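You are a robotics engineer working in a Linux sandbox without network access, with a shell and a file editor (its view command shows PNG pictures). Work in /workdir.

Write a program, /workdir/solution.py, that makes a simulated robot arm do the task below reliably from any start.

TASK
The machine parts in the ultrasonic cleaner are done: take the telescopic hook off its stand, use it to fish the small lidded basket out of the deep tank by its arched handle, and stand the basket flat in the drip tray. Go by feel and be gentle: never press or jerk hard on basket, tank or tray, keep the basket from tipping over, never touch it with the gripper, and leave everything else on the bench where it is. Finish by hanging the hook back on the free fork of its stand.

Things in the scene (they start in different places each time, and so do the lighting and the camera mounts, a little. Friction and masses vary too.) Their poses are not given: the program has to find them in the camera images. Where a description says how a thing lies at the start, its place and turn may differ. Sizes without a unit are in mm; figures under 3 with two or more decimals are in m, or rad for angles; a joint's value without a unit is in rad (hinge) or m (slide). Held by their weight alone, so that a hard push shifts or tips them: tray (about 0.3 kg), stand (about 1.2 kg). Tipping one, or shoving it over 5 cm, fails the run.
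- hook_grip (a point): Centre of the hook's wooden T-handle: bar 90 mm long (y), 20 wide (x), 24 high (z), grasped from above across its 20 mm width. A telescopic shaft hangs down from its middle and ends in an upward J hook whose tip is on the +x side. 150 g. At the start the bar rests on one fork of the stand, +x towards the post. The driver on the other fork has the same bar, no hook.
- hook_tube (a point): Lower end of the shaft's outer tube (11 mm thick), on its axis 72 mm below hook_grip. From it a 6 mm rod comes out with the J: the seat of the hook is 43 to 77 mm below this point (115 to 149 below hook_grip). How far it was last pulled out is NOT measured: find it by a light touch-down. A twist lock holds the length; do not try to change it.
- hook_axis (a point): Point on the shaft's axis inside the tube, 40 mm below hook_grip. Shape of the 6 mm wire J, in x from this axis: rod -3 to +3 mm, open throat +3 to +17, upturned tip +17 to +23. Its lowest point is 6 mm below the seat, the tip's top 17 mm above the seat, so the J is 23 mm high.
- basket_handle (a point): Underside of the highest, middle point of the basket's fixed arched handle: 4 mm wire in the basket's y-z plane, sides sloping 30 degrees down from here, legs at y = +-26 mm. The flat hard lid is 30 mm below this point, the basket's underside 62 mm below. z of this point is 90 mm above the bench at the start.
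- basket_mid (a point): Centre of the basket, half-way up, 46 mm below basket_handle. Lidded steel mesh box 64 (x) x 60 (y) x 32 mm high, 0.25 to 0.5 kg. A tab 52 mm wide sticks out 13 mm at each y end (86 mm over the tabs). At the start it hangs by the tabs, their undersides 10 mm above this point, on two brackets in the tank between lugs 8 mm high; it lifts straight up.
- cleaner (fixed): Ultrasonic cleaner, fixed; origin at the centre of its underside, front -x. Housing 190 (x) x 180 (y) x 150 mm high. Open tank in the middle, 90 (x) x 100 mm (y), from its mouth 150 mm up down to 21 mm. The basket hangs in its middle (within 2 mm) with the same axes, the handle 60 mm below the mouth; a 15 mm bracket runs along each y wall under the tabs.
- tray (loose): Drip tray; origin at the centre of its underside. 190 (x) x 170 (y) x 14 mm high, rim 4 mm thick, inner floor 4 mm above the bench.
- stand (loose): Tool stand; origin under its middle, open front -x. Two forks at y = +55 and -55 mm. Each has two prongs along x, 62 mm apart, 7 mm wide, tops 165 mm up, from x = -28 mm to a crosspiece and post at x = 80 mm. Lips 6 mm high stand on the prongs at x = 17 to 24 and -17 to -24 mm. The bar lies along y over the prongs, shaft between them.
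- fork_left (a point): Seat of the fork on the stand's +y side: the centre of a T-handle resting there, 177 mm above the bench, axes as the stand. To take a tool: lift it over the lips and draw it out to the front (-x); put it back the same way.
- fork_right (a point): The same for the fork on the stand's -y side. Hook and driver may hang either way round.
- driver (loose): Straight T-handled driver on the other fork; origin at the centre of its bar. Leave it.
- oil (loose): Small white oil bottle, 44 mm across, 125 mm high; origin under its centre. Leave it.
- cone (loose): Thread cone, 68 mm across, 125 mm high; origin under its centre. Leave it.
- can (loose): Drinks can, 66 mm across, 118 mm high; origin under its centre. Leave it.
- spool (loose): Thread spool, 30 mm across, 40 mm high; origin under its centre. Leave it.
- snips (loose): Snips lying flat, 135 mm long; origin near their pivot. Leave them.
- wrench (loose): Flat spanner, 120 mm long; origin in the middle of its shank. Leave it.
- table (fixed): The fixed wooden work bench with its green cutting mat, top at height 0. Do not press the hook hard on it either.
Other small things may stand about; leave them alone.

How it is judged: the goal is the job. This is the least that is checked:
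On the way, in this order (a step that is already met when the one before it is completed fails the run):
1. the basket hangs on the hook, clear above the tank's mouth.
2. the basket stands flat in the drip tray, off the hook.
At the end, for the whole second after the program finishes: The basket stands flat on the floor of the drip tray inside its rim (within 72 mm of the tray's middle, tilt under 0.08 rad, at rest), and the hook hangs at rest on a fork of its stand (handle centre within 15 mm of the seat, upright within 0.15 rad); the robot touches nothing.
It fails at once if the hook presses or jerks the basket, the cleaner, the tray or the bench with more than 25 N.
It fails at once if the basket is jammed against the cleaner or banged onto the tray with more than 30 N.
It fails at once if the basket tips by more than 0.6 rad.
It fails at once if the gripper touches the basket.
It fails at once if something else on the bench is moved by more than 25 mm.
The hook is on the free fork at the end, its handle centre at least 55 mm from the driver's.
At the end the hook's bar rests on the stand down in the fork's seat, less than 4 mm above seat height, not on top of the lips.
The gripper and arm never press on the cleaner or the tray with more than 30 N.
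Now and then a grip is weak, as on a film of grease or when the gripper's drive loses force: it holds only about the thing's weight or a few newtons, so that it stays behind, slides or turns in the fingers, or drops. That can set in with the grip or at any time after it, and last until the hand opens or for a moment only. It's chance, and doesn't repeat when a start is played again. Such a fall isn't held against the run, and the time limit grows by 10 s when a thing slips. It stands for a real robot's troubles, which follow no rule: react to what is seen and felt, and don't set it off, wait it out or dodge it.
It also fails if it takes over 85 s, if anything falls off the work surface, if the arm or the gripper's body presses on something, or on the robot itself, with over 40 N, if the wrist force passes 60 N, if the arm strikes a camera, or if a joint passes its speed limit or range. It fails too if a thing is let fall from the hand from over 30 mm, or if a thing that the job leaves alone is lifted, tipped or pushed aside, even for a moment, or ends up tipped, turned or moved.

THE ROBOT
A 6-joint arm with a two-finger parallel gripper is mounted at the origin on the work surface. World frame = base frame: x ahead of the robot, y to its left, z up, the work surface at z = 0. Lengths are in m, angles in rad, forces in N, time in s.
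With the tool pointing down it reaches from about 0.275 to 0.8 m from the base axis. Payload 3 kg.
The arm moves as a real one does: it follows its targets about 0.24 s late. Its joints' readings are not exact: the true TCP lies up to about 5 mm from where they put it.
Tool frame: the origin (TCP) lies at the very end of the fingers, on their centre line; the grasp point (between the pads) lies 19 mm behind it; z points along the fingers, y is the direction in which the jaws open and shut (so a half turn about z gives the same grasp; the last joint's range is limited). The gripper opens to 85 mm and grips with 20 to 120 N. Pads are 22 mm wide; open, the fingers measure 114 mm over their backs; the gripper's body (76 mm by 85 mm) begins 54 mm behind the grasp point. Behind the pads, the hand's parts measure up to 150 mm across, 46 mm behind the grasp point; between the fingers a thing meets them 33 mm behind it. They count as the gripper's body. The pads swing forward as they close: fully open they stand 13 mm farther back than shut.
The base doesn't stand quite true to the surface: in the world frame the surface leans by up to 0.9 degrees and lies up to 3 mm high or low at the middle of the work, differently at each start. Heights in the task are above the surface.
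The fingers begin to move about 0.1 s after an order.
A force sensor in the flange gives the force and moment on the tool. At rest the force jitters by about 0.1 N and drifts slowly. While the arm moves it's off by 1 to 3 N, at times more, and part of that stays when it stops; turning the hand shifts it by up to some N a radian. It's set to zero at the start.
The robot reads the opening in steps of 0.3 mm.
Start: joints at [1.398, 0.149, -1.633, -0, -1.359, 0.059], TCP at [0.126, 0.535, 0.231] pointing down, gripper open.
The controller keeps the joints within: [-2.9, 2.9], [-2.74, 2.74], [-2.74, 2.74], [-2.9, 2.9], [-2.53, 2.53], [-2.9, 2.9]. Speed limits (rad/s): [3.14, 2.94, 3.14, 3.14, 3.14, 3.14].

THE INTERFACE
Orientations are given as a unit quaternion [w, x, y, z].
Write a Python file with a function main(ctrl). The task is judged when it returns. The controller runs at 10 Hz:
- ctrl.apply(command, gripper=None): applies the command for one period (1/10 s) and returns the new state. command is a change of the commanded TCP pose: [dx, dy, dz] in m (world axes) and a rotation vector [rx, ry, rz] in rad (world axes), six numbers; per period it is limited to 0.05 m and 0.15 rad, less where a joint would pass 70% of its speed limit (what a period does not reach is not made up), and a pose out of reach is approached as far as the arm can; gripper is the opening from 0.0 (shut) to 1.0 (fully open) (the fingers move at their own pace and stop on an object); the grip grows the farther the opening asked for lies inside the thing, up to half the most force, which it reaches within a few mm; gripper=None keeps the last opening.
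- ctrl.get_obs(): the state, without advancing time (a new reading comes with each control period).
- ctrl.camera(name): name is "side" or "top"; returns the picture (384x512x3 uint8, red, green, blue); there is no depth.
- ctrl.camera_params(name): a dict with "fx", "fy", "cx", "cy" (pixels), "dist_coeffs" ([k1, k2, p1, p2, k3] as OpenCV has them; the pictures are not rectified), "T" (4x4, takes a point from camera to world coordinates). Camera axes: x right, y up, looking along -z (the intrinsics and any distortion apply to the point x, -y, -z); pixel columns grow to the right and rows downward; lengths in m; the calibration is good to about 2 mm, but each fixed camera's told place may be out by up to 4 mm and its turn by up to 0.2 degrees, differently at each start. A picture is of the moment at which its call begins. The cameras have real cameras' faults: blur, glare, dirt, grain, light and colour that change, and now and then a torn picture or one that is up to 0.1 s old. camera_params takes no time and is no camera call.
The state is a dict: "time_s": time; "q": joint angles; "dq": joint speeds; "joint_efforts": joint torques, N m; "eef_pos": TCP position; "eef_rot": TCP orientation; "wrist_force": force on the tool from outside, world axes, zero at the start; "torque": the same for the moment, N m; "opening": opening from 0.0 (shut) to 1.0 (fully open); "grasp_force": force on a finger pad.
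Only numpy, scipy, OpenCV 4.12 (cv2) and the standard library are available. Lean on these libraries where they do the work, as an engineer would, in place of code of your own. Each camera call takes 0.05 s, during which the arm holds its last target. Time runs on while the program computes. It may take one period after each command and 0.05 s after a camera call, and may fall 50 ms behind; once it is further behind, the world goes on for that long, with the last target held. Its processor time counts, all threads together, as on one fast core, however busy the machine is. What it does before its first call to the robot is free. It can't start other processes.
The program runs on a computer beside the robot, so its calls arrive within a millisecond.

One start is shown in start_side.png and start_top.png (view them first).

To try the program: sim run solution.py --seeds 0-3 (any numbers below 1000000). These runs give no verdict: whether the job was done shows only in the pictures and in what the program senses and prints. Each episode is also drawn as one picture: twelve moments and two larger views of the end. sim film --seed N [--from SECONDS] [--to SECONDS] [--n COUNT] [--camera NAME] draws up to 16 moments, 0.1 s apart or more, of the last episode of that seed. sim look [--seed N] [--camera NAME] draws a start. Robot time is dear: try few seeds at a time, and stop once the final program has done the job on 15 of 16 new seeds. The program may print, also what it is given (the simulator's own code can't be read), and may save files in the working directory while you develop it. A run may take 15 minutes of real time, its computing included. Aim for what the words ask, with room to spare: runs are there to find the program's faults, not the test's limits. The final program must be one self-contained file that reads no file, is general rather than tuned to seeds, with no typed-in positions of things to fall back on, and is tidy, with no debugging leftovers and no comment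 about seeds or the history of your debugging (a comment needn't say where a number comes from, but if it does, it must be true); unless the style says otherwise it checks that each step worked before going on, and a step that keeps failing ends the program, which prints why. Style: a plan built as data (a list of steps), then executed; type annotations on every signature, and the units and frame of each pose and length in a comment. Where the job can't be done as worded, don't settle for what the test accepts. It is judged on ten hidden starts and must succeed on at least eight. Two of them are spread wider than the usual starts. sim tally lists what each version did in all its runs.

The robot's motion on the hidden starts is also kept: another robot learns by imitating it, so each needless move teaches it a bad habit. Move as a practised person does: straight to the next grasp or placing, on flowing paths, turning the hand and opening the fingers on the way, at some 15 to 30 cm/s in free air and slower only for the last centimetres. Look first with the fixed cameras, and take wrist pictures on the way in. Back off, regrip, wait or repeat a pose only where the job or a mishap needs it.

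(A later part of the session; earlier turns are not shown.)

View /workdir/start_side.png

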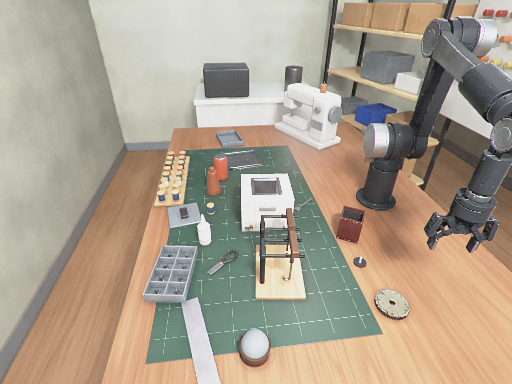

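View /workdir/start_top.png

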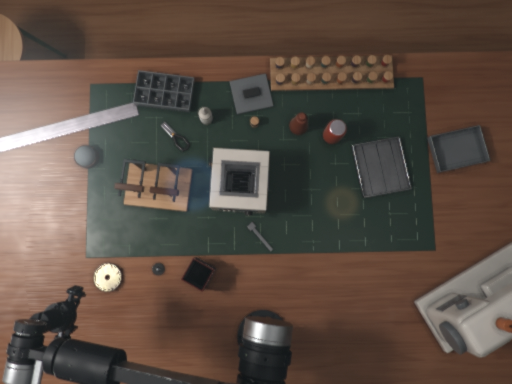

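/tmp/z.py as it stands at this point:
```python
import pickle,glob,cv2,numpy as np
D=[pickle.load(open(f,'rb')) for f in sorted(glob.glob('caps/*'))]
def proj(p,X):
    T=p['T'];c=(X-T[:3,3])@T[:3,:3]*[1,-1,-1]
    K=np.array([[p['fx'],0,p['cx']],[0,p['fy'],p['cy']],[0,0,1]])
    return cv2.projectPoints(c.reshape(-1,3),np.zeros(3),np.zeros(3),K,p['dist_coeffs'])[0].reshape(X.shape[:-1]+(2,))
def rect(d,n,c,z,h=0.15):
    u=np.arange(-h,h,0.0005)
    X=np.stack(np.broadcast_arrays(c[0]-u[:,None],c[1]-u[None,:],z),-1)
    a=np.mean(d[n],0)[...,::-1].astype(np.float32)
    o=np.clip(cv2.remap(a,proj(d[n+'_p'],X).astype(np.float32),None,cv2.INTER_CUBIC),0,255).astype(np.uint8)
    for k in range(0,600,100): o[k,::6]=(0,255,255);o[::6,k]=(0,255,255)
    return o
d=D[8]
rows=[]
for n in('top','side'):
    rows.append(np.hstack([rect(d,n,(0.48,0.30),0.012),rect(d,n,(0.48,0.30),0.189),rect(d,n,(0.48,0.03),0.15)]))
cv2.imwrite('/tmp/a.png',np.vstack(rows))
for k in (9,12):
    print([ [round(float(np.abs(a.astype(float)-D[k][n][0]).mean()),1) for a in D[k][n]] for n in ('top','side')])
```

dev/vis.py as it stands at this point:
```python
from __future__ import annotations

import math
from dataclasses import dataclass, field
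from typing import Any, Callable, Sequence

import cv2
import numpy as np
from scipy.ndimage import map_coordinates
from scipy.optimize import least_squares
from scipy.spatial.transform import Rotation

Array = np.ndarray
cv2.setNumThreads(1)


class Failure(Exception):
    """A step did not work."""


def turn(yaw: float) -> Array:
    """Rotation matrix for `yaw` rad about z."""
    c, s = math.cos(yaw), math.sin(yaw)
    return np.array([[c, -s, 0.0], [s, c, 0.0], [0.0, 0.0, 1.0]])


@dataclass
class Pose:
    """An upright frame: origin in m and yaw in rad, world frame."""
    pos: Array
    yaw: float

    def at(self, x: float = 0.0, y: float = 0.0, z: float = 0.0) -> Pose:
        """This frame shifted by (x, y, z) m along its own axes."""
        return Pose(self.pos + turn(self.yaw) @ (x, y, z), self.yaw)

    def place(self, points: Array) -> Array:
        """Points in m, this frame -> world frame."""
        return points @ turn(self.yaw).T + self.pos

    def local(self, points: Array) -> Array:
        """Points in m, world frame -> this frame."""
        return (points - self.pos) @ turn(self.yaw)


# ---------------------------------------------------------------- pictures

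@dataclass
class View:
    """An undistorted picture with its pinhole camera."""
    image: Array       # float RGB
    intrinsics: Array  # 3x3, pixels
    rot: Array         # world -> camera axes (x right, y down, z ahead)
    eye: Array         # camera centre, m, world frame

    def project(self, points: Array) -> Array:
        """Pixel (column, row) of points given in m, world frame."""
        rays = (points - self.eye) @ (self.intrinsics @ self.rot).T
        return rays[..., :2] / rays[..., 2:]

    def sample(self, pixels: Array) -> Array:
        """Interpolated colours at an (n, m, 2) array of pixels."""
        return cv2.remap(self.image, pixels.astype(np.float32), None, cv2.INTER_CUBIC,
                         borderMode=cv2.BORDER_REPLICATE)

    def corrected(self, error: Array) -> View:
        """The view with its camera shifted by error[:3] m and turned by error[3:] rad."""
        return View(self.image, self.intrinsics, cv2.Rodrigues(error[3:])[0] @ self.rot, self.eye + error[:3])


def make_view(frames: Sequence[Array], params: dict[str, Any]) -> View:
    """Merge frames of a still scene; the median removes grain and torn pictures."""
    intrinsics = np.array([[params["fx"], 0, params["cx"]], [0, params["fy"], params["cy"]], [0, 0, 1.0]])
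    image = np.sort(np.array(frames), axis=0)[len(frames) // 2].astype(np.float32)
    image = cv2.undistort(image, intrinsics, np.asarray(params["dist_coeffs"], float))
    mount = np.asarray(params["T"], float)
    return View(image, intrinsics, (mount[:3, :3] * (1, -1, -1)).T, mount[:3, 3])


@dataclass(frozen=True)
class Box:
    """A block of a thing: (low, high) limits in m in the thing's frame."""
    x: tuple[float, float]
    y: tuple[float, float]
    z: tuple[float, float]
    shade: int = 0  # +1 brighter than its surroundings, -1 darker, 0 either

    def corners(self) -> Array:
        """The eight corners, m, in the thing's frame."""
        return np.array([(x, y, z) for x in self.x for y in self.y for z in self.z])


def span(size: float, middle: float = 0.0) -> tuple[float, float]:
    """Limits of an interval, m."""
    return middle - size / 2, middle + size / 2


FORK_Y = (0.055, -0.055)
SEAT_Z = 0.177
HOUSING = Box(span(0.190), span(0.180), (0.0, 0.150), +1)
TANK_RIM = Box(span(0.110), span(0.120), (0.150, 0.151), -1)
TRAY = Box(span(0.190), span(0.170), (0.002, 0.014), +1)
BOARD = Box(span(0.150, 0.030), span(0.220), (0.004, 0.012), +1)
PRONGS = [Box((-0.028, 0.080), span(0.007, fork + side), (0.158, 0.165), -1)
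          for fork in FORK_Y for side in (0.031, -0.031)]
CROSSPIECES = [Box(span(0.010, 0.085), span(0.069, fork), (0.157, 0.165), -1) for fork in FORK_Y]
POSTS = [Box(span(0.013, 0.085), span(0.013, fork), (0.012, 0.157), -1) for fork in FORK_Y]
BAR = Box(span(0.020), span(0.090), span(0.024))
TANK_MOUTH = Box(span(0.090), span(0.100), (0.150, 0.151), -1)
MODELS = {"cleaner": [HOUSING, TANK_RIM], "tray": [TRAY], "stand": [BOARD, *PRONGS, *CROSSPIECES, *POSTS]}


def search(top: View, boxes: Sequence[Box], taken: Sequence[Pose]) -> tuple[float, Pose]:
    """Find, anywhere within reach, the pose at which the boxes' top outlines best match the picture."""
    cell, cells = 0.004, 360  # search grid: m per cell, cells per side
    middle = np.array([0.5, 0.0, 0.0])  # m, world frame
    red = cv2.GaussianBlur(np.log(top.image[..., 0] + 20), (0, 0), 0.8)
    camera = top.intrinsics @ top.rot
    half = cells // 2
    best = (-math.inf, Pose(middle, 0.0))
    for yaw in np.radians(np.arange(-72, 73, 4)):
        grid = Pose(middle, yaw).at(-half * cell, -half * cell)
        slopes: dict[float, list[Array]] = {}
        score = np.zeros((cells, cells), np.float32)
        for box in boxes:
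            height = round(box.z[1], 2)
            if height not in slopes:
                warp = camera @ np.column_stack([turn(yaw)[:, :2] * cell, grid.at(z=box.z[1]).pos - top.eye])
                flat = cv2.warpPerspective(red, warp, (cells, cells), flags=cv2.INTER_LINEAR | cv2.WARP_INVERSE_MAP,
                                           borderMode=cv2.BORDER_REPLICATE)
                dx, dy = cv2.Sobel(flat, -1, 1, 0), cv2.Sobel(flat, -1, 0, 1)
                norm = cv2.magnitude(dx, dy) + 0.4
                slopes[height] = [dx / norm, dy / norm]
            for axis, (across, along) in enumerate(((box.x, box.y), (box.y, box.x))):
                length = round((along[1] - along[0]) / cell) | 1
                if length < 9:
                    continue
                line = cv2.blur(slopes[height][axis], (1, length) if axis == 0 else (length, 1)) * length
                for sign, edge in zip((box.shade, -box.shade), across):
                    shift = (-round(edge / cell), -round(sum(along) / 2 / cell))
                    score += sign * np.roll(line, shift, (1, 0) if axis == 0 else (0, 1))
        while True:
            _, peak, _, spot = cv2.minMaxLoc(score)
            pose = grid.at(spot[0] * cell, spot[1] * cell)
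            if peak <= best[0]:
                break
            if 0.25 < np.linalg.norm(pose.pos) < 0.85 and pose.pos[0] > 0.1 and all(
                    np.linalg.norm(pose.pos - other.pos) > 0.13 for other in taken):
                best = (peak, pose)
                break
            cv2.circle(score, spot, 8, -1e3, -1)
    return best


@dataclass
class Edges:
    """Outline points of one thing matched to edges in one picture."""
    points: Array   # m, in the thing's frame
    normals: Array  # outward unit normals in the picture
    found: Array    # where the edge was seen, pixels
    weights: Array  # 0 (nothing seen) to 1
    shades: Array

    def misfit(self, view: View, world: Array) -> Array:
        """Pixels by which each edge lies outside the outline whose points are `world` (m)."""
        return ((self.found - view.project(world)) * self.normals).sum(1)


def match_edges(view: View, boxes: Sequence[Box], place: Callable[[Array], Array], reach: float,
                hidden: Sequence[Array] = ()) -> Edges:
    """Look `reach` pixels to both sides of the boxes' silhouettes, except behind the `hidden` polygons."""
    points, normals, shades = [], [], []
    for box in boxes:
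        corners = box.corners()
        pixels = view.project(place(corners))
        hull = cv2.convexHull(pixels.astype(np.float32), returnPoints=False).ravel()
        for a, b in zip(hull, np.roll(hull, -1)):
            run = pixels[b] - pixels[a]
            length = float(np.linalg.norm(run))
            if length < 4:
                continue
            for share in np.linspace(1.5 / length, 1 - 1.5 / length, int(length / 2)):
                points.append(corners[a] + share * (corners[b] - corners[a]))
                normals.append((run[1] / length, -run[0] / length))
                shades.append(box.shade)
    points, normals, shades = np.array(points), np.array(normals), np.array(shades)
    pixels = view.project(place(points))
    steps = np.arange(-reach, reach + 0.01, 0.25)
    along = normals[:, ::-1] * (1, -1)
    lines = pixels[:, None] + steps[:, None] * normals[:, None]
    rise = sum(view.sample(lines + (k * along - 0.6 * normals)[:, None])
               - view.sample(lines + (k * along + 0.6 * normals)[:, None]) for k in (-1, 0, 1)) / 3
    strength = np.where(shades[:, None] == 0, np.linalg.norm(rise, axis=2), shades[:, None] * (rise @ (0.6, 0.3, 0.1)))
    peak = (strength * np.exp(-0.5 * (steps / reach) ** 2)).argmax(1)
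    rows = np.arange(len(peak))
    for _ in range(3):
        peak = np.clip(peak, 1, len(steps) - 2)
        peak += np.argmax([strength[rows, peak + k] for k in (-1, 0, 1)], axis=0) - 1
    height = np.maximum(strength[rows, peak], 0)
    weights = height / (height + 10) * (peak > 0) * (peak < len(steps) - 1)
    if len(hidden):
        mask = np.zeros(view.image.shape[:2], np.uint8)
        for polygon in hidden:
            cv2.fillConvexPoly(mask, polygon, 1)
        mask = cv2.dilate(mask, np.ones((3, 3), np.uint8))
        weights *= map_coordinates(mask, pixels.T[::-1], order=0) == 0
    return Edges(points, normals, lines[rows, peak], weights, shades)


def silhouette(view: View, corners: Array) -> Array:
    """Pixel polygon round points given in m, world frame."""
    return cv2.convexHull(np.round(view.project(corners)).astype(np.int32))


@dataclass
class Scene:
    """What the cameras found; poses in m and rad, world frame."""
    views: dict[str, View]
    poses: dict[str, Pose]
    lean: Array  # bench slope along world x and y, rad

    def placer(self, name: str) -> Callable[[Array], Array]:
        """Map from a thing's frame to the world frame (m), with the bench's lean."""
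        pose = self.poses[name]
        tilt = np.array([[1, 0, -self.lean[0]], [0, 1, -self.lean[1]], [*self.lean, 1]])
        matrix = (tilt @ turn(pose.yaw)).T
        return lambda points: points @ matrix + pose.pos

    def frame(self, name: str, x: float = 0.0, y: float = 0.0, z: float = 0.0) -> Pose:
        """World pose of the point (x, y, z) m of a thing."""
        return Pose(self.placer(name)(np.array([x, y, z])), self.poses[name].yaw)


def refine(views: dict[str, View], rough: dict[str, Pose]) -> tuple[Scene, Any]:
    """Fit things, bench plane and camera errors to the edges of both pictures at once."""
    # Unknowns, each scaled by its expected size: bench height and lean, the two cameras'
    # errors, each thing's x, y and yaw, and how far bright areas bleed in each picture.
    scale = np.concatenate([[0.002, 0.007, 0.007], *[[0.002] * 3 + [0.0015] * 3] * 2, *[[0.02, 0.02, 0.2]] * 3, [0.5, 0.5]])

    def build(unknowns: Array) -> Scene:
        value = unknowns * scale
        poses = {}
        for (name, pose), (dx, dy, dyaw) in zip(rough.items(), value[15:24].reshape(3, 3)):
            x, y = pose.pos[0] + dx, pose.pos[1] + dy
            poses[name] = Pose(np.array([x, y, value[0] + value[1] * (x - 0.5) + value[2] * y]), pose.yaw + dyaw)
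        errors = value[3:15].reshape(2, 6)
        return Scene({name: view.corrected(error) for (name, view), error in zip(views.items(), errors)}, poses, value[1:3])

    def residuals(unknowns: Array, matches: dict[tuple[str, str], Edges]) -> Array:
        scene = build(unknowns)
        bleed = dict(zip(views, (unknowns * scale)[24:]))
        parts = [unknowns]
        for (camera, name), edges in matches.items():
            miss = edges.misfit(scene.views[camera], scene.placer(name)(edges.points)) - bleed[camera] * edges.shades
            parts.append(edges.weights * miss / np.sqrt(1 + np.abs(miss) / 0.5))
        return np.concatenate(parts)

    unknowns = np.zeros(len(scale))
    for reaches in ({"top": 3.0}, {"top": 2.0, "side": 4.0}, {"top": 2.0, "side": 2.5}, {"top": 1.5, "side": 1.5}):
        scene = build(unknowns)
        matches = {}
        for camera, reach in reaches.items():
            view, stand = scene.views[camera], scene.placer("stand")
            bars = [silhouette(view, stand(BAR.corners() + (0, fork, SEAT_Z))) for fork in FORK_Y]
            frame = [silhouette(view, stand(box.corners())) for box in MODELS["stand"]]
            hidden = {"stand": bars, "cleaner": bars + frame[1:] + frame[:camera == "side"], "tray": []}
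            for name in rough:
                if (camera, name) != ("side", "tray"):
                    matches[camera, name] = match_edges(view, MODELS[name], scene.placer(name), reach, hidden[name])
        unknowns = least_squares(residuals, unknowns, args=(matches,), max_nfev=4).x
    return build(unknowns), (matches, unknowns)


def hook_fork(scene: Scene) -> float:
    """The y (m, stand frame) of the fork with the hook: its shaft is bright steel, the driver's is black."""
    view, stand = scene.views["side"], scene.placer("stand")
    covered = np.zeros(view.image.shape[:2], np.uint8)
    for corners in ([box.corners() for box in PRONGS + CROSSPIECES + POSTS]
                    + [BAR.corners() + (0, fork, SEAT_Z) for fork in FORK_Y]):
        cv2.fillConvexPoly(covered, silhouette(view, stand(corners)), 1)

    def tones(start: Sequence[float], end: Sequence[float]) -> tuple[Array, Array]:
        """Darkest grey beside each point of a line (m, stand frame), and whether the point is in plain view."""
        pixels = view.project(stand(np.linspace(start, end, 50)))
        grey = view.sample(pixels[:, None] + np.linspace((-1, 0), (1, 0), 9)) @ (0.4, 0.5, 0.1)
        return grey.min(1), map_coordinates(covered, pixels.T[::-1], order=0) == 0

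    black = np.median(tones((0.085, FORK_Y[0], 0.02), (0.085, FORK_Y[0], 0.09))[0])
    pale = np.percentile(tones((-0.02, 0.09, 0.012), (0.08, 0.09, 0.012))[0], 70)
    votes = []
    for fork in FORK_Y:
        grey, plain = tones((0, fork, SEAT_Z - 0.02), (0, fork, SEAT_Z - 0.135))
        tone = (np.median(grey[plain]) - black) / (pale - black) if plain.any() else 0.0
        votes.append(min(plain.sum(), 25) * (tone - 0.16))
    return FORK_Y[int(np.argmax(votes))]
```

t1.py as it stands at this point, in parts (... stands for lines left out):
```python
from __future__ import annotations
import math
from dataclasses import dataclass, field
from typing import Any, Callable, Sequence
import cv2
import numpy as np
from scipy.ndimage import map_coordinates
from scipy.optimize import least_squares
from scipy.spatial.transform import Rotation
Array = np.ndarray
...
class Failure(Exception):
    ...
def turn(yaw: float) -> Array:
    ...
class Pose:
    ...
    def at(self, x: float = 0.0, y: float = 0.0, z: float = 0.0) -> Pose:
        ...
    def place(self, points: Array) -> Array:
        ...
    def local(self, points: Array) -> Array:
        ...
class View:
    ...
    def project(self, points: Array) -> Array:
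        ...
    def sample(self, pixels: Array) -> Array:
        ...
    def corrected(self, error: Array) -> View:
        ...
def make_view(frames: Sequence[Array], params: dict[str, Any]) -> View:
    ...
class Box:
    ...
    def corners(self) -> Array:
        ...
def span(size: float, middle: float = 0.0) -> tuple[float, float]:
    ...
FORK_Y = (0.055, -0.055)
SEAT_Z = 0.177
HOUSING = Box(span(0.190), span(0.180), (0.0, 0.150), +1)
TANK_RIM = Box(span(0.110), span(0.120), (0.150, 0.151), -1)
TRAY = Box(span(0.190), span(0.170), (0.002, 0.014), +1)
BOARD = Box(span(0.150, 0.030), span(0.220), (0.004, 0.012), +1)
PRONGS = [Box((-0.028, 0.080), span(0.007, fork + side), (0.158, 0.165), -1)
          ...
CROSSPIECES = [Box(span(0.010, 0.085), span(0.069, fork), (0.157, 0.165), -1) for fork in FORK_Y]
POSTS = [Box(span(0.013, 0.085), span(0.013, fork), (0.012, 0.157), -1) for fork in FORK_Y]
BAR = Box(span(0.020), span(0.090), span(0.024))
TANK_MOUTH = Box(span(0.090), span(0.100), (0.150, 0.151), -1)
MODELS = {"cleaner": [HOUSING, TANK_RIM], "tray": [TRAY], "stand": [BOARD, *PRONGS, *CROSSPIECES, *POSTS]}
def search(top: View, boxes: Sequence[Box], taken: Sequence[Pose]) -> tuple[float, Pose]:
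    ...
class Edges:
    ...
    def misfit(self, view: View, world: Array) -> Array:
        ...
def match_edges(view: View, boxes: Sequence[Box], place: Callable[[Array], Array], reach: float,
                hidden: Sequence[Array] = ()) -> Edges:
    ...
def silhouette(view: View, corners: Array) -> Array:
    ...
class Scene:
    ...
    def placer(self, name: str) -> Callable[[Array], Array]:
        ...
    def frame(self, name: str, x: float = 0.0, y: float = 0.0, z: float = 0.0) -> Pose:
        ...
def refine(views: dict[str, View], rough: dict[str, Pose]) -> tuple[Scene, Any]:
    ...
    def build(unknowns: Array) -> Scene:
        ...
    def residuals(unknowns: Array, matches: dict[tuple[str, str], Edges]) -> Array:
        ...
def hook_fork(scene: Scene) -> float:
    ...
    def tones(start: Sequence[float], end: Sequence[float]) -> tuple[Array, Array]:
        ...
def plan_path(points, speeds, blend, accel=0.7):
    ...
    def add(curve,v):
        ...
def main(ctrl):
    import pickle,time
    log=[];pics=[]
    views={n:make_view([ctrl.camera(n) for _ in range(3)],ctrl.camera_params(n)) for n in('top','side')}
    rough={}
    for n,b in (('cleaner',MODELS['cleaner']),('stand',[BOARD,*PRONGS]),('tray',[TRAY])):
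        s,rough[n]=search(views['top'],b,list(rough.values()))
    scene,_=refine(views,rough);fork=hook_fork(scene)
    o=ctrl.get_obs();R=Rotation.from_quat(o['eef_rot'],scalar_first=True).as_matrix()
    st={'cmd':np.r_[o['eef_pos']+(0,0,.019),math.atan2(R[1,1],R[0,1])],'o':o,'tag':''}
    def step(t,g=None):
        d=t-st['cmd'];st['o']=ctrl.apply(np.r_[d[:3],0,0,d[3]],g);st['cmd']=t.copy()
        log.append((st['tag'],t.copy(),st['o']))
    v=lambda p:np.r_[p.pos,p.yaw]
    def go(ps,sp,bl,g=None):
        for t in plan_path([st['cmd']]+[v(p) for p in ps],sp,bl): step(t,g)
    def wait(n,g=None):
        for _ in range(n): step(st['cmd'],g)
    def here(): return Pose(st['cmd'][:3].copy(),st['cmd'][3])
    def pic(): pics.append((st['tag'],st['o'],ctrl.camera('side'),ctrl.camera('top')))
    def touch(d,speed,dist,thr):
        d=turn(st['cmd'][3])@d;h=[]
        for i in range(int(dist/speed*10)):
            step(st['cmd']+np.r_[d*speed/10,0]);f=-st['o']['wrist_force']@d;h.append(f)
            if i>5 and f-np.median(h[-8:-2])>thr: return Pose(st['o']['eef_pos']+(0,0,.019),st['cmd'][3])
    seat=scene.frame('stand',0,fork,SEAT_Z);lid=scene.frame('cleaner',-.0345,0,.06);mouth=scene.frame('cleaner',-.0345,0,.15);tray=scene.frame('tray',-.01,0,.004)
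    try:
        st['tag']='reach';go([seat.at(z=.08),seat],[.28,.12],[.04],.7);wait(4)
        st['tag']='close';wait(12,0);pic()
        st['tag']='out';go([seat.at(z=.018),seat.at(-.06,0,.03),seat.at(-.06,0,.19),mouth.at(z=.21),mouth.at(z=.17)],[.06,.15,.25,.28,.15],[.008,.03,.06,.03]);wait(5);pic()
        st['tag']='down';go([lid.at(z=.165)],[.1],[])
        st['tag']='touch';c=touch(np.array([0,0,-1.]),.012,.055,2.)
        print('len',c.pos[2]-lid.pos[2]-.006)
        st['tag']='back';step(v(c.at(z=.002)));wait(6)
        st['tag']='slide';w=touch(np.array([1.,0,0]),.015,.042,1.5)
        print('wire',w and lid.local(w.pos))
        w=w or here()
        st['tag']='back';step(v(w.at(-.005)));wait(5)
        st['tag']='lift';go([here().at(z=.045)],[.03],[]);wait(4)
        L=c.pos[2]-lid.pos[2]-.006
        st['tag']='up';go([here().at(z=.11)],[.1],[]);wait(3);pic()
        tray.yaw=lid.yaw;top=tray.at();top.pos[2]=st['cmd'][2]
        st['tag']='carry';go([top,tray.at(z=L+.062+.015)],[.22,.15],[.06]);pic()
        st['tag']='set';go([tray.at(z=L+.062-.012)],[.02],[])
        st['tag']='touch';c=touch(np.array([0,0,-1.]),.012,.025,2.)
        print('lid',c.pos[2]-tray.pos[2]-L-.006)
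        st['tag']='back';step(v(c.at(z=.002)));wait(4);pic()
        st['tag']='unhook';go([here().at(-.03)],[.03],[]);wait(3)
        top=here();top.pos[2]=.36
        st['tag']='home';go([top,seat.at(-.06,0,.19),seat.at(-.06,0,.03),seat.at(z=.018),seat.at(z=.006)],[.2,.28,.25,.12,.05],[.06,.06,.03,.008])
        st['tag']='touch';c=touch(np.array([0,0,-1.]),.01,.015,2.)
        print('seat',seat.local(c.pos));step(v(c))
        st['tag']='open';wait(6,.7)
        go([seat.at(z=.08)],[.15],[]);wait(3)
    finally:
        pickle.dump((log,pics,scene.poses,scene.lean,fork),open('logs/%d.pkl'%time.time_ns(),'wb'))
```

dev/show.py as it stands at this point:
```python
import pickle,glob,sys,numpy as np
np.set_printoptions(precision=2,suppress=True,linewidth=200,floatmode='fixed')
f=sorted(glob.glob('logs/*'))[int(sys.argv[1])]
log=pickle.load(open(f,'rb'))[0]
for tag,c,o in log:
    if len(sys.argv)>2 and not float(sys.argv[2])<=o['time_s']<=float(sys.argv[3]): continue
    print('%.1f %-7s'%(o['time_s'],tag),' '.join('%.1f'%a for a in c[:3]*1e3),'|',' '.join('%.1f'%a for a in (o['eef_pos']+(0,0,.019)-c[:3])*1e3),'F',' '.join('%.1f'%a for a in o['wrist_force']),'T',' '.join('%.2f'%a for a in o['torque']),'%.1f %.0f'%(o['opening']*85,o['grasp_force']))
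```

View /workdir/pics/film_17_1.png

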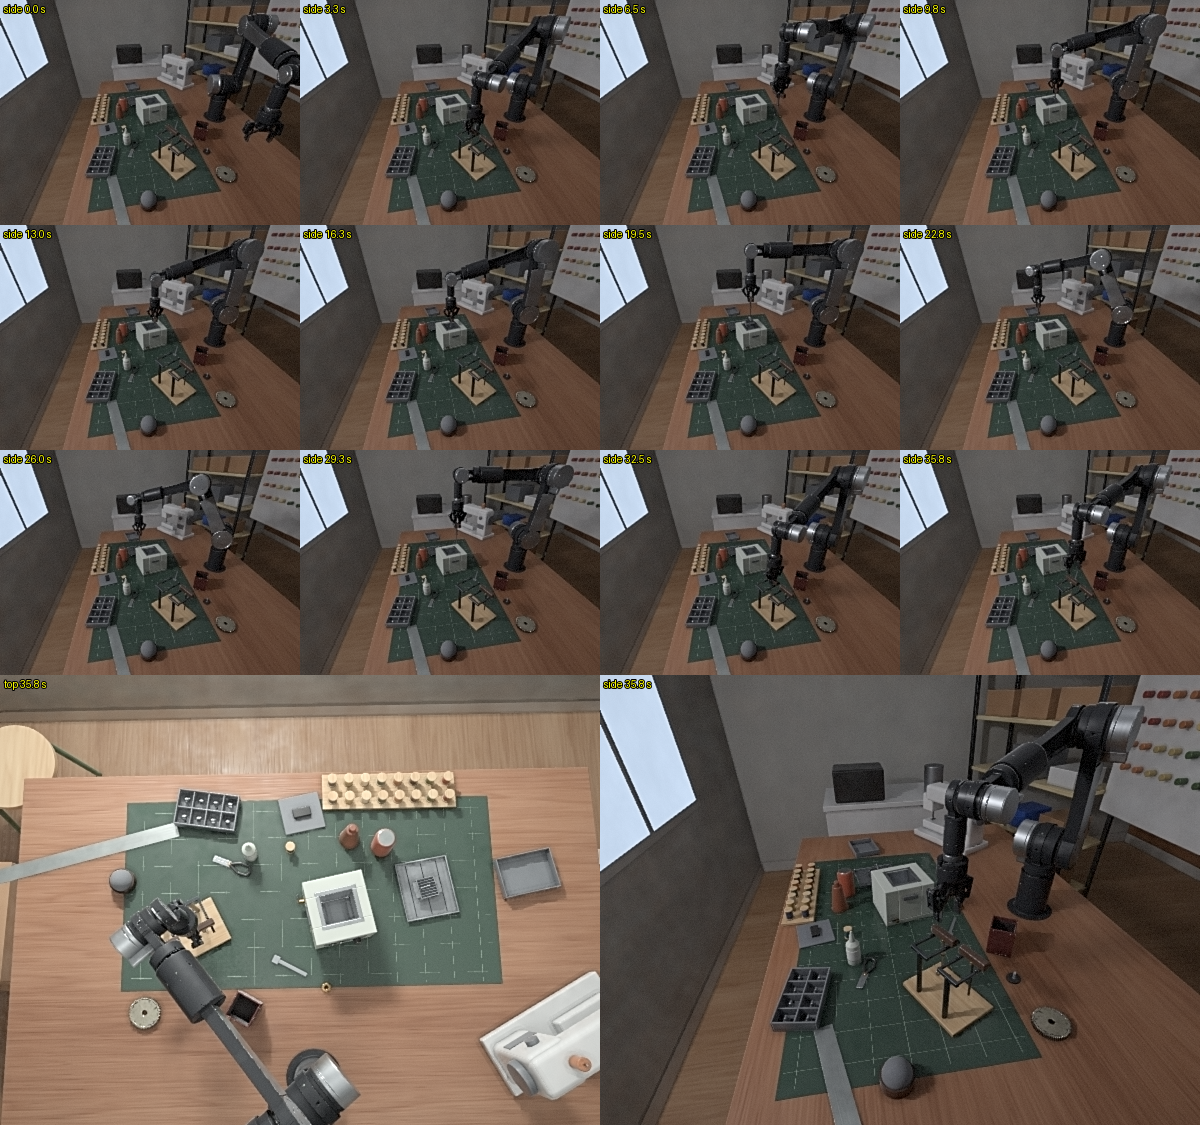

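```bash
cd /workdir; python3 dev/show.py -1 31 36; cat > /tmp/z.py <<'E'
import sys;sys.path.insert(0,'dev')
from vis import *
import pickle,glob
log,pics,*_=pickle.load(open(sorted(glob.glob('logs/*'))[-1],'rb'))
D=pickle.load(open(sorted(glob.glob('caps/*'))[2],'rb'))
rows=[]
for k,n in ((2,'side'),(3,'top')):
  r=[]
  for p in pics:
    v=make_view([p[k]],D[n+'_p']);x,y=v.project(p[1]['eef_pos']).astype(int)
    r.append(cv2.resize(np.clip(v.image[y-40:y+70,x-40:x+40,::-1]*1.4,0,255).astype(np.uint8),None,fx=5,fy=5,interpolation=cv2.INTER_CUBIC))
  rows.append(np.hstack(r))
cv2.imwrite('/tmp/a.png',np.vstack(rows))
E
python3 /tmp/z.py
```

View /tmp/a.png

```text
31.0 home    398.0 301.2 215.0 | -3.0 -2.7 49.0 F 1.3 1.6 -1.4 T 0.03 0.02 -0.04 19.0 59
31.1 home    407.8 306.0 205.7 | -11.4 -6.2 38.7 F 2.1 2.5 -2.5 T -0.01 0.02 -0.05 19.0 59
31.2 home    420.1 312.1 201.3 | -19.7 -8.9 28.1 F 1.8 3.6 -0.4 T 0.05 -0.04 -0.03 19.0 59
31.3 home    430.5 317.2 199.0 | -26.0 -10.4 15.2 F 0.9 2.6 -2.1 T 0.05 0.08 -0.04 19.0 59
31.4 home    440.7 322.3 196.6 | -28.2 -10.6 9.0 F 0.9 2.3 -1.1 T 0.03 0.01 -0.02 19.0 59
31.5 home    445.8 324.8 192.1 | -23.0 -7.6 9.6 F 1.0 2.3 -0.9 T 0.03 -0.01 -0.03 19.0 59
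31.6 home    446.2 325.0 186.6 | -13.7 -3.3 11.4 F 1.4 3.1 -1.7 T 0.05 -0.02 -0.02 19.0 59
31.7 home    446.2 325.0 183.5 | -6.8 -1.0 9.9 F 1.1 2.5 -1.1 T 0.05 -0.04 -0.02 19.0 59
31.8 touch   446.2 325.0 182.5 | -3.3 -0.6 6.2 F 1.2 2.7 -1.4 T 0.03 -0.02 -0.02 19.0 59
31.9 touch   446.2 325.0 181.5 | -1.7 -0.6 4.1 F 1.4 2.5 -1.8 T 0.03 -0.01 -0.03 19.0 59
32.0 touch   446.2 325.0 180.5 | -0.7 -0.4 3.4 F 1.6 2.7 -1.2 T 0.02 -0.00 -0.04 19.0 59
32.1 touch   446.2 325.0 179.5 | -0.0 -0.1 3.4 F 1.4 2.5 -1.7 T 0.03 -0.01 -0.03 19.0 59
32.2 touch   446.2 325.0 178.5 | 0.5 0.2 3.6 F 1.1 2.2 -1.5 T 0.02 0.00 -0.02 19.0 59
32.3 touch   446.2 325.0 177.5 | 0.9 0.5 3.9 F 1.3 2.1 -1.0 T 0.03 0.00 -0.03 19.0 59
32.4 touch   446.2 325.0 176.5 | 1.3 0.8 4.3 F 1.3 2.5 -1.3 T 0.02 -0.00 -0.03 19.0 59
32.5 touch   446.2 325.0 175.5 | 1.7 1.1 4.7 F 1.0 2.6 -1.0 T 0.03 0.01 -0.02 19.0 59
32.6 touch   446.2 325.0 174.5 | 2.1 1.5 5.2 F 1.0 2.1 -1.3 T 0.02 0.01 -0.03 19.0 59
32.7 touch   446.2 325.0 173.5 | 1.9 1.3 4.8 F 0.8 2.6 2.5 T 0.10 -0.01 -0.01 19.0 60
32.8 touch   448.1 326.2 178.3 | 0.0 0.0 -0.1 F -1.3 2.0 19.3 T -0.12 0.51 -0.02 19.0 62
32.9 open    448.1 326.2 178.3 | 0.0 0.0 -0.1 F -1.3 2.1 19.1 T -0.11 0.52 -0.02 19.0 62
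33.0 open    448.1 326.2 178.3 | -0.2 -0.2 -1.3 F 0.9 2.6 1.4 T 0.02 -0.02 -0.02 32.2 0
33.1 open    448.1 326.2 178.3 | -0.4 -0.3 -2.1 F 0.8 2.5 0.5 T 0.02 0.01 -0.01 47.2 0
33.2 open    448.1 326.2 178.3 | -0.8 -0.6 -2.2 F 1.1 2.3 0.6 T 0.02 -0.01 -0.03 59.1 0
33.3 open    448.1 326.2 178.3 | -0.5 -0.4 -1.2 F 1.7 2.4 0.7 T 0.02 -0.01 -0.02 59.4 0
33.4 open    448.1 326.2 178.3 | -0.1 0.0 -0.3 F 1.4 2.0 -0.0 T 0.01 -0.02 -0.03 59.4 0
33.5 open    448.0 326.2 181.4 | -0.0 0.3 -3.1 F 1.2 2.5 -0.0 T 0.02 -0.00 -0.02 59.4 0
33.6 open    447.8 326.0 190.3 | -0.1 0.5 -11.5 F 0.9 2.4 -0.5 T 0.01 -0.00 -0.01 59.4 0
33.7 open    447.5 325.8 204.0 | -0.3 0.3 -23.2 F 1.9 3.2 -0.3 T 0.01 -0.01 -0.06 59.4 0
33.8 open    447.2 325.6 217.9 | -0.2 -0.3 -30.9 F 1.5 2.5 -1.3 T 0.01 -0.01 -0.04 59.4 0
33.9 open    446.8 325.4 231.8 | 0.5 0.1 -32.1 F 1.5 2.1 -0.5 T 0.01 -0.01 -0.03 59.4 0
34.0 open    446.5 325.2 245.4 | 1.1 0.5 -31.0 F 1.9 1.2 -0.2 T 0.01 -0.01 -0.04 59.4 0
34.1 open    446.3 325.0 254.4 | 1.3 0.6 -25.7 F 1.1 2.5 -0.5 T 0.01 -0.02 -0.04 59.4 0
34.2 open    446.2 325.0 257.5 | 1.1 0.4 -16.5 F 1.2 2.2 0.2 T 0.02 -0.00 -0.03 59.4 0
34.3 open    446.2 325.0 257.5 | 0.9 0.3 -7.6 F 1.2 1.9 0.3 T 0.01 -0.00 -0.03 59.4 0
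34.4 open    446.2 325.0 257.5 | 0.7 0.1 -3.1 F 1.3 2.5 -0.5 T 0.01 -0.01 -0.02 59.4 0
34.5 open    446.2 325.0 257.5 | 0.4 -0.1 -1.4 F 2.0 2.3 -0.1 T 0.01 -0.00 -0.04 59.4 0
```

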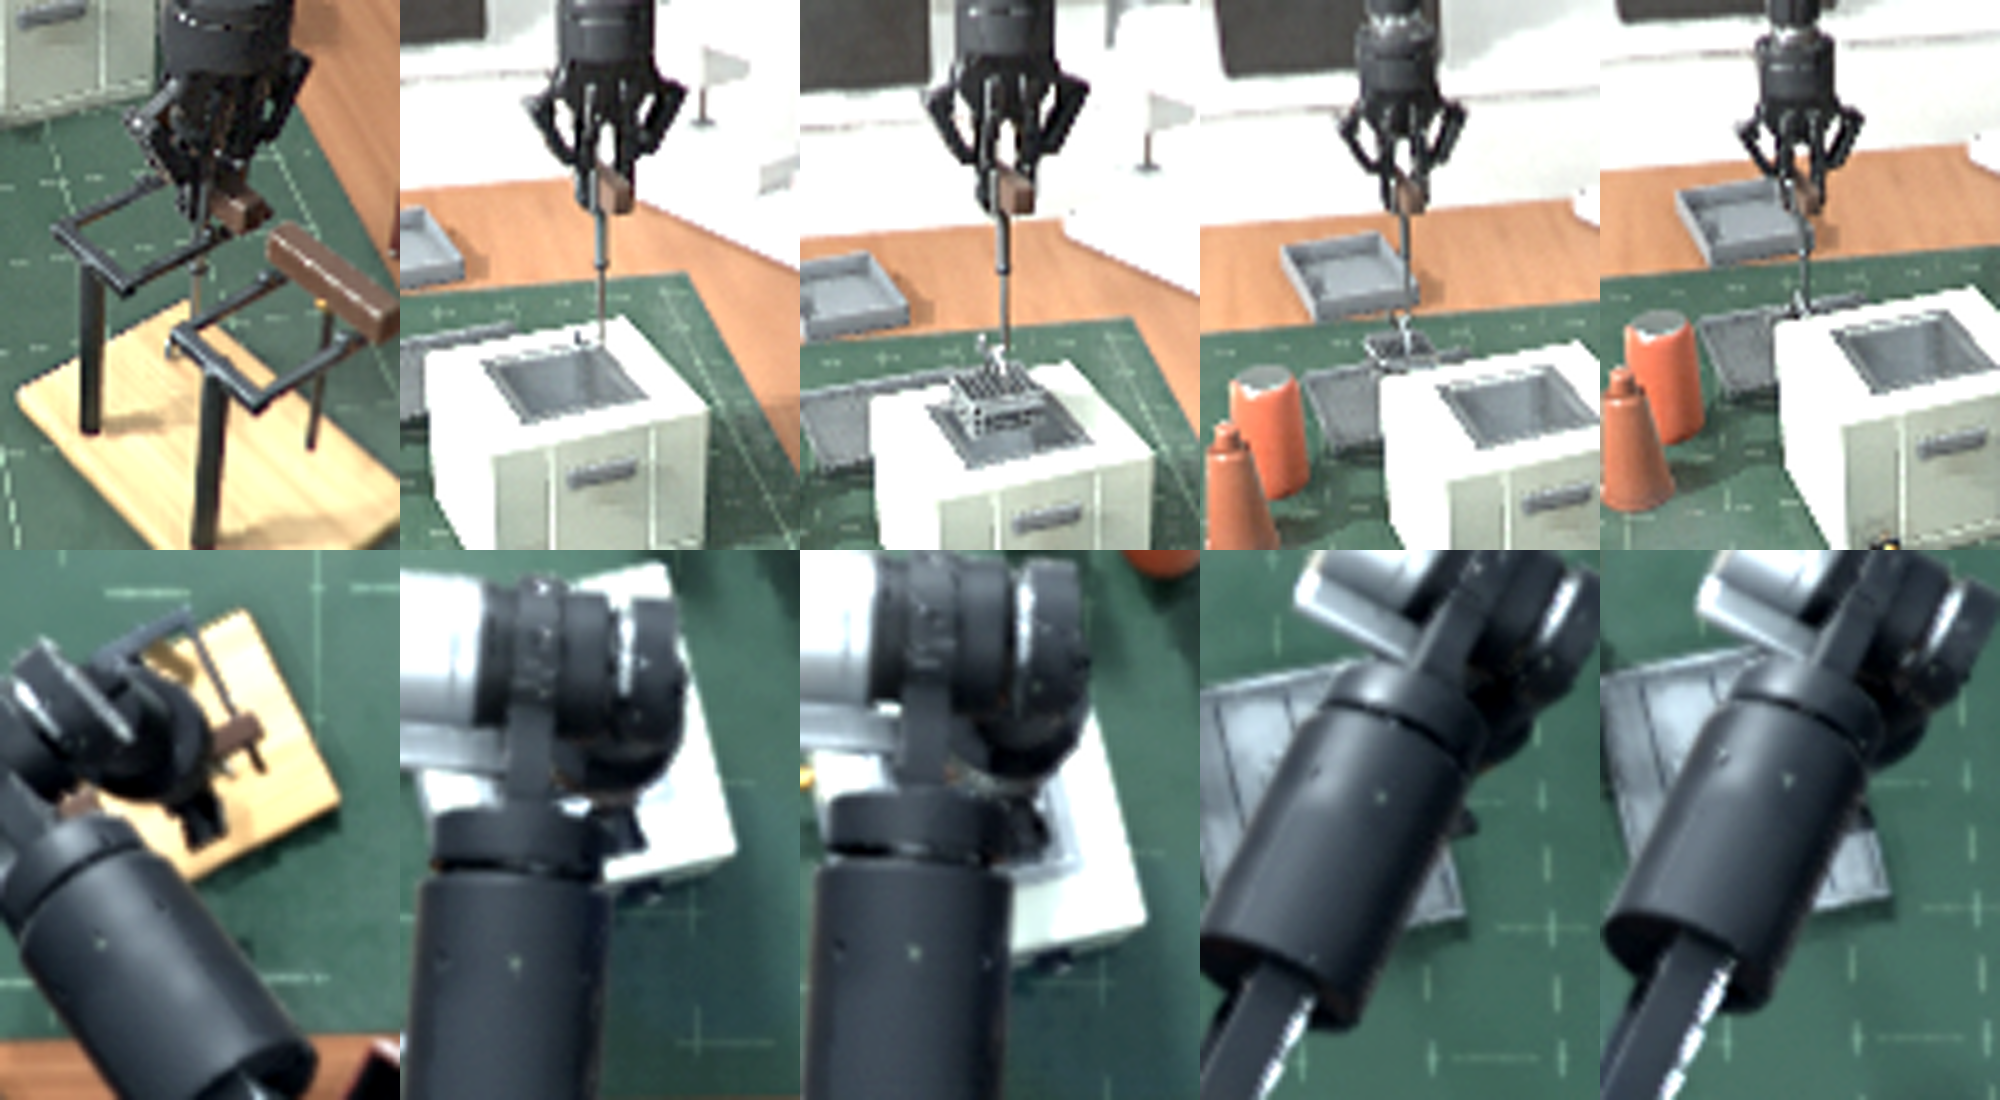

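```bash
cd /workdir; python3 - <<'E'
s=open('dev/vis.py').read()
s=s.replace("-> tuple[Scene, Any]:","-> Scene:").replace("return build(unknowns), (matches, unknowns)","return build(unknowns)")
open('dev/vis2.py','w').write(s)
E
cat > dev/mot2.py <<'E'


def take_view(ctrl: Any, name: str, frames: int = 3) -> View:
    return make_view([ctrl.camera(name) for _ in range(frames)], ctrl.camera_params(name))

# ---------------------------------------------------------------- arm
PERIOD = 0.1
PAD_DEPTH = 0.019
STROKE = 0.085
ACCEL = 0.7

@dataclass
class Leg:
    goal: Pose
    speed: float
    blend: float = 0.0


def trajectory(start: Pose, legs: Sequence[Leg]) -> list[Pose]:
    corners = [np.r_[pose.pos, pose.yaw] for pose in (start, *(leg.goal for leg in legs))]
    metric = np.array([1, 1, 1, 0.15])
    points, limits = [corners[0]], [0.0]
    share = np.linspace(0, 1, 31)[1:, None]
    for i, leg in enumerate(legs, 1):
        corner = corners[i]
        entry, leave = (corner + (other - corner) * min(0.5, leg.blend / (np.linalg.norm((other - corner) * metric) + 1e-9))
                        for other in (corners[i - 1], corners[min(i + 1, len(legs))]))
        points += [*(points[-1] + share * (entry - points[-1])),
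                   *((1 - share) ** 2 * entry + 2 * share * (1 - share) * corner + share ** 2 * leave)]
        limits += [leg.speed] * len(share) + [max(leg.speed, legs[min(i, len(legs) - 1)].speed)] * len(share)
    points, limits = np.array(points), np.array(limits)
    keep = np.r_[True, np.linalg.norm(np.diff(points, axis=0) * metric, axis=1) > 1e-8]
    points, limits = points[keep], limits[keep]
    if len(points) < 3:
        return [legs[-1].goal]
    moves = np.diff(points, axis=0) * metric
    lengths = np.linalg.norm(moves, axis=1)
    bend = np.linalg.norm(np.diff(moves / lengths[:, None], axis=0), axis=1) * 2 / (lengths[1:] + lengths[:-1])
    speeds = np.r_[0, np.minimum(np.minimum(limits[1:-1], limits[2:]), np.sqrt(ACCEL / (bend + 1e-6))), 0]
    for i in range(1, len(speeds)):
        speeds[i] = min(speeds[i], math.sqrt(speeds[i - 1] ** 2 + 2 * ACCEL * lengths[i - 1]))
    for i in range(len(speeds) - 2, -1, -1):
        speeds[i] = min(speeds[i], math.sqrt(speeds[i + 1] ** 2 + 2 * ACCEL * lengths[i]))
    times = np.r_[0, np.cumsum(2 * lengths / (speeds[1:] + speeds[:-1]))]
    ticks = np.linspace(0, times[-1], math.ceil(times[-1] / PERIOD) + 1)[1:]
    return [Pose(row[:3], row[3]) for row in np.column_stack([np.interp(ticks, times, column) for column in points.T])]


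class Slip(Failure):
    pass


class Arm:
    def __init__(self, ctrl):
        self.ctrl = ctrl
        self.history = [ctrl.get_obs()]
        self.target = self.pose()
        self.holding = False

    def pose(self, ago: int = 0) -> Pose:
        state = self.history[-1 - ago]
        axes = Rotation.from_quat(state["eef_rot"], scalar_first=True).as_matrix()
        return Pose(state["eef_pos"] - PAD_DEPTH * axes[:, 2], math.atan2(axes[1, 1], axes[0, 1]))

    def gap(self) -> float:
        return self.history[-1]["opening"] * STROKE

    def speed(self):
        return float(np.linalg.norm(self.pose().pos - self.pose(1).pos)) / PERIOD

    def lift_force(self, samples=1, ago=0):
        return float(np.mean([s["wrist_force"][2] for s in self.history[::-1][ago:ago + samples]]))

    def pitch_torque(self, samples=1, ago=0):
        axis = turn(self.target.yaw)[:, 1]
        return float(np.mean([s["torque"] @ axis for s in self.history[::-1][ago:ago + samples]]))

    def touched(self):
        return self.lift_force() - self.lift_force(5, 2) > 2.0 + 20 * self.speed()

    def tick(self, target=None, gap=None):
        target = target or self.target
        command = np.r_[target.pos - self.target.pos, 0, 0, target.yaw - self.target.yaw]
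        self.history.append(self.ctrl.apply(command, None if gap is None else gap / STROKE))
        self.target = target
        if self.holding and self.gap() < 0.012:
            raise Slip("the hook has left the fingers")

    def follow(self, legs, until=None, gap=None):
        for pose in trajectory(self.target, legs):
            self.tick(pose, gap)
            if until and until():
                return True
        return False

    def settle(self, within, until=None):
        for _ in range(8):
            if np.linalg.norm(self.pose().pos - self.target.pos) < within:
                break
            self.tick()
            if until and until():
                return True
        return False

    def ease_off(self, clearance):
        contact = self.pose()
        free = self.lift_force(5, 2)
        for rise in (0.008, 0.009, 0.010, 0.012, 0.014):
            self.tick(Pose(contact.pos + (0, 0, rise), self.target.yaw))
            if self.lift_force() - free < 1.5:
                break
        self.tick(Pose(contact.pos + (0, 0, clearance), self.target.yaw))
        self.tick()
        self.settle(0.001)


def level(pose, z):
    return Pose(np.r_[pose.pos[:2], z], pose.yaw)


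def main(ctrl):
    views = {n: take_view(ctrl, n) for n in ("top", "side")}
    rough = {}
    for n, b in (("cleaner", [HOUSING, TANK_RIM, TANK_MOUTH]), ("stand", [BOARD, *PRONGS]), ("tray", [TRAY])):
        s, rough[n] = search(views["top"], b, list(rough.values()))
    scene = refine(views, rough)
    fork = hook_fork(scene)
    ctrl.extra = (scene.poses, scene.lean, fork)
    arm = Arm(ctrl)
    seat = scene.frame("stand", 0, fork, SEAT_Z)
    lid = scene.frame("cleaner", -0.032, 0, 0.060)
    tray = scene.frame("tray", 0, 0, 0.004)
    ctrl.tag = "reach"
    arm.follow([Leg(seat.at(z=0.08), 0.28, 0.04), Leg(seat, 0.12)], gap=0.055)
    arm.settle(0.005)
    ctrl.tag = "close"
    for _ in range(4):
        arm.tick(gap=0.0)
    arm.holding = True
    ctrl.tag = "out"
    arm.follow([Leg(seat.at(z=0.05), 0.10, 0.02), Leg(seat.at(-0.055, 0, 0.085), 0.2, 0.03), Leg(seat.at(-0.055, 0, 0.19), 0.25, 0.05),
                Leg(lid.at(z=0.31), 0.28, 0.05), Leg(lid.at(z=0.25), 0.15), Leg(lid.at(z=0.162), 0.09)])
    ctrl.tag = "touch"
    assert arm.follow([Leg(lid.at(z=0.113), 0.008)], arm.touched)
    contact = arm.pose()
    length = contact.pos[2] - lid.pos[2] - 0.006
    ctrl.tag = "ease"
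    arm.ease_off(0.003)
    ctrl.tag = "slide"
    zero = arm.pitch_torque(2)
    start = arm.target
    hit = arm.follow([Leg(start.at(0.018), 0.04), Leg(start.at(0.040), 0.015)], lambda: arm.pitch_torque() - zero > 0.15)
    wire = Pose(arm.pose().pos, lid.yaw)
    print("length %.1f wire %s %.1f" % (length * 1e3, hit, lid.local(wire.pos)[0] * 1e3 - 27))
    ctrl.tag = "lift"
    empty = arm.lift_force(6, 1)
    under = level(start.at(start.local(wire.pos)[0] - 0.006), start.pos[2])
    arm.tick(under)
    arm.follow([Leg(under.at(z=0.014), 0.05), Leg(under.at(z=0.040), 0.03)])
    weight = empty - arm.lift_force(2)
    print("weight %.1f" % weight)
    ctrl.tag = "carry"
    down = Pose(tray.pos + (0, 0, 0.062 + length), lid.yaw).at(-0.010)
    high = lid.pos[2] + 0.09 + 0.062 + length + 0.045
    arm.follow([Leg(level(under, high), 0.12, 0.025), Leg(level(down, high), 0.22, 0.06), Leg(down.at(z=0.010), 0.15)])
    arm.settle(0.008)
    ctrl.tag = "set"
    loaded = arm.lift_force(8)
    assert arm.follow([Leg(down.at(z=-0.02), 0.02)], lambda: arm.lift_force() - loaded > 0.65 * weight)
    z = (arm.pose().pos[2] + arm.pose(1).pos[2]) / 2
    print("set %.1f" % ((z - down.pos[2]) * 1e3))
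    low = level(down, z - 0.021)
    ctrl.tag = "unhook"
    arm.follow([Leg(low, 0.03)])
    arm.settle(0.0015)
    arm.follow([Leg(low.at(-0.030), 0.04)])
    ctrl.tag = "home"
    arm.follow([Leg(level(low.at(-0.030), 0.365), 0.2, 0.05), Leg(seat.at(-0.055, 0, 0.19), 0.28, 0.05), Leg(seat.at(-0.055, 0, 0.085), 0.25, 0.03),
                Leg(seat.at(z=0.05), 0.2, 0.02), Leg(seat.at(z=0.005), 0.08)])
    ctrl.tag = "hang"
    assert arm.follow([Leg(seat.at(z=-0.012), 0.008)], arm.touched)
    print("seat", seat.local(arm.pose().pos) * 1e3)
    arm.holding = False
    arm.tick(Pose(arm.pose().pos + (0, 0, 0.002), seat.yaw), 0.055)
    arm.tick()
    arm.follow([Leg(seat.at(z=0.07), 0.15)])
    arm.settle(0.005)
E
cat > dev/wrap.py <<'E'


_main = main
def main(ctrl):
    import pickle, time, traceback, sys
    class W:
        tag = ''; extra = None
        def __init__(s): s.log = []; s.pics = []; s.cmd = None
        def get_obs(s): return ctrl.get_obs()
        def camera_params(s, n): return ctrl.camera_params(n)
        def camera(s, n):
            p = ctrl.camera(n); s.pics.append((n, ctrl.get_obs(), p)); return p
        def apply(s, c, gripper=None):
            if s.cmd is None: s.cmd = ctrl.get_obs()['eef_pos'] + (0, 0, .019)
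            s.cmd = s.cmd + np.asarray(c)[:3]
            o = ctrl.apply(c, gripper)
            f = sys._getframe(1); tag = s.tag
            while f and not s.tag:
                if 'job' in f.f_locals and f.f_code.co_name not in ('main', 'execute', '<lambda>'): tag = f.f_code.co_name[:10]
                f = f.f_back
            s.log.append((tag, s.cmd, o)); return o
    w = W()
    try: _main(w)
    except Exception: print(traceback.format_exc()[-400:])
    finally:
        name = 'logs/%d.pkl' % time.time_ns(); print(name)
        pickle.dump((w.log, w.pics, {n: ctrl.camera_params(n) for n in ('top', 'side')}), open(name, 'wb'))
E
sed -i "s|f=sorted(glob.glob('logs/\*'))\[int(sys.argv\[1\])\]|f=sys.argv[1] if 'logs' in sys.argv[1] else sorted(glob.glob('logs/*'))[int(sys.argv[1])]|" dev/show.py
cat dev/vis2.py dev/mot2.py dev/wrap.py > t1.py; sim run t1.py --seeds 2-5
```

```text
seed 2: ran (28.94 s, 0.44 s of it while the program computed)
  peaks (forces smoothed over 0.04 s; joint_speed as a share of its limit): {'wrist_N': 12.42, 'joint_speed': 0.29}
  printed:
    length 146.9 wire True 1.7
    weight 4.1
    set -2.7
    seat [0.2384325  0.17690899 1.12691322]
    logs/1799215885726739631.pkl
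seed 3: ran (31.66 s, 0.46 s of it while the program computed)
  peaks (forces smoothed over 0.04 s; joint_speed as a share of its limit): {'wrist_N': 11.78, 'joint_speed': 0.38}
  printed:
    length 134.3 wire True 1.8
    weight 3.7
    set -2.7
    seat [0.1963474  0.26515148 1.27380731]
    logs/1799215887626674651.pkl
seed 4: ran (31.77 s, 0.47 s of it while the program computed)
  peaks (forces smoothed over 0.04 s; joint_speed as a share of its limit): {'wrist_N': 10.09, 'joint_speed': 0.3}
  printed:
    length 133.6 wire True 4.7
    weight 3.8
    set 1.3
    seat [0.21741358 0.27662769 1.25109395]
    logs/1799215887425273905.pkl
seed 5: ran (28.27 s, 0.47 s of it while the program computed)
  peaks (forces smoothed over 0.04 s; joint_speed as a share of its limit): {'wrist_N': 8.83, 'joint_speed': 0.36}
  printed:
    length 144.6 wire True 2.3
    weight 3.1
    set -0.8
    seat [ 0.34459385 -0.14694384  1.24417252]
    logs/1799215884039377578.pkl
seed 2 drawn, picture: /workdir/pics/film_21_2.png
seed 3 drawn, picture: /workdir/pics/film_21_3.png
seed 4 drawn, picture: /workdir/pics/film_21_4.png
seed 5 drawn, picture: /workdir/pics/film_21_5.png
4 run
```

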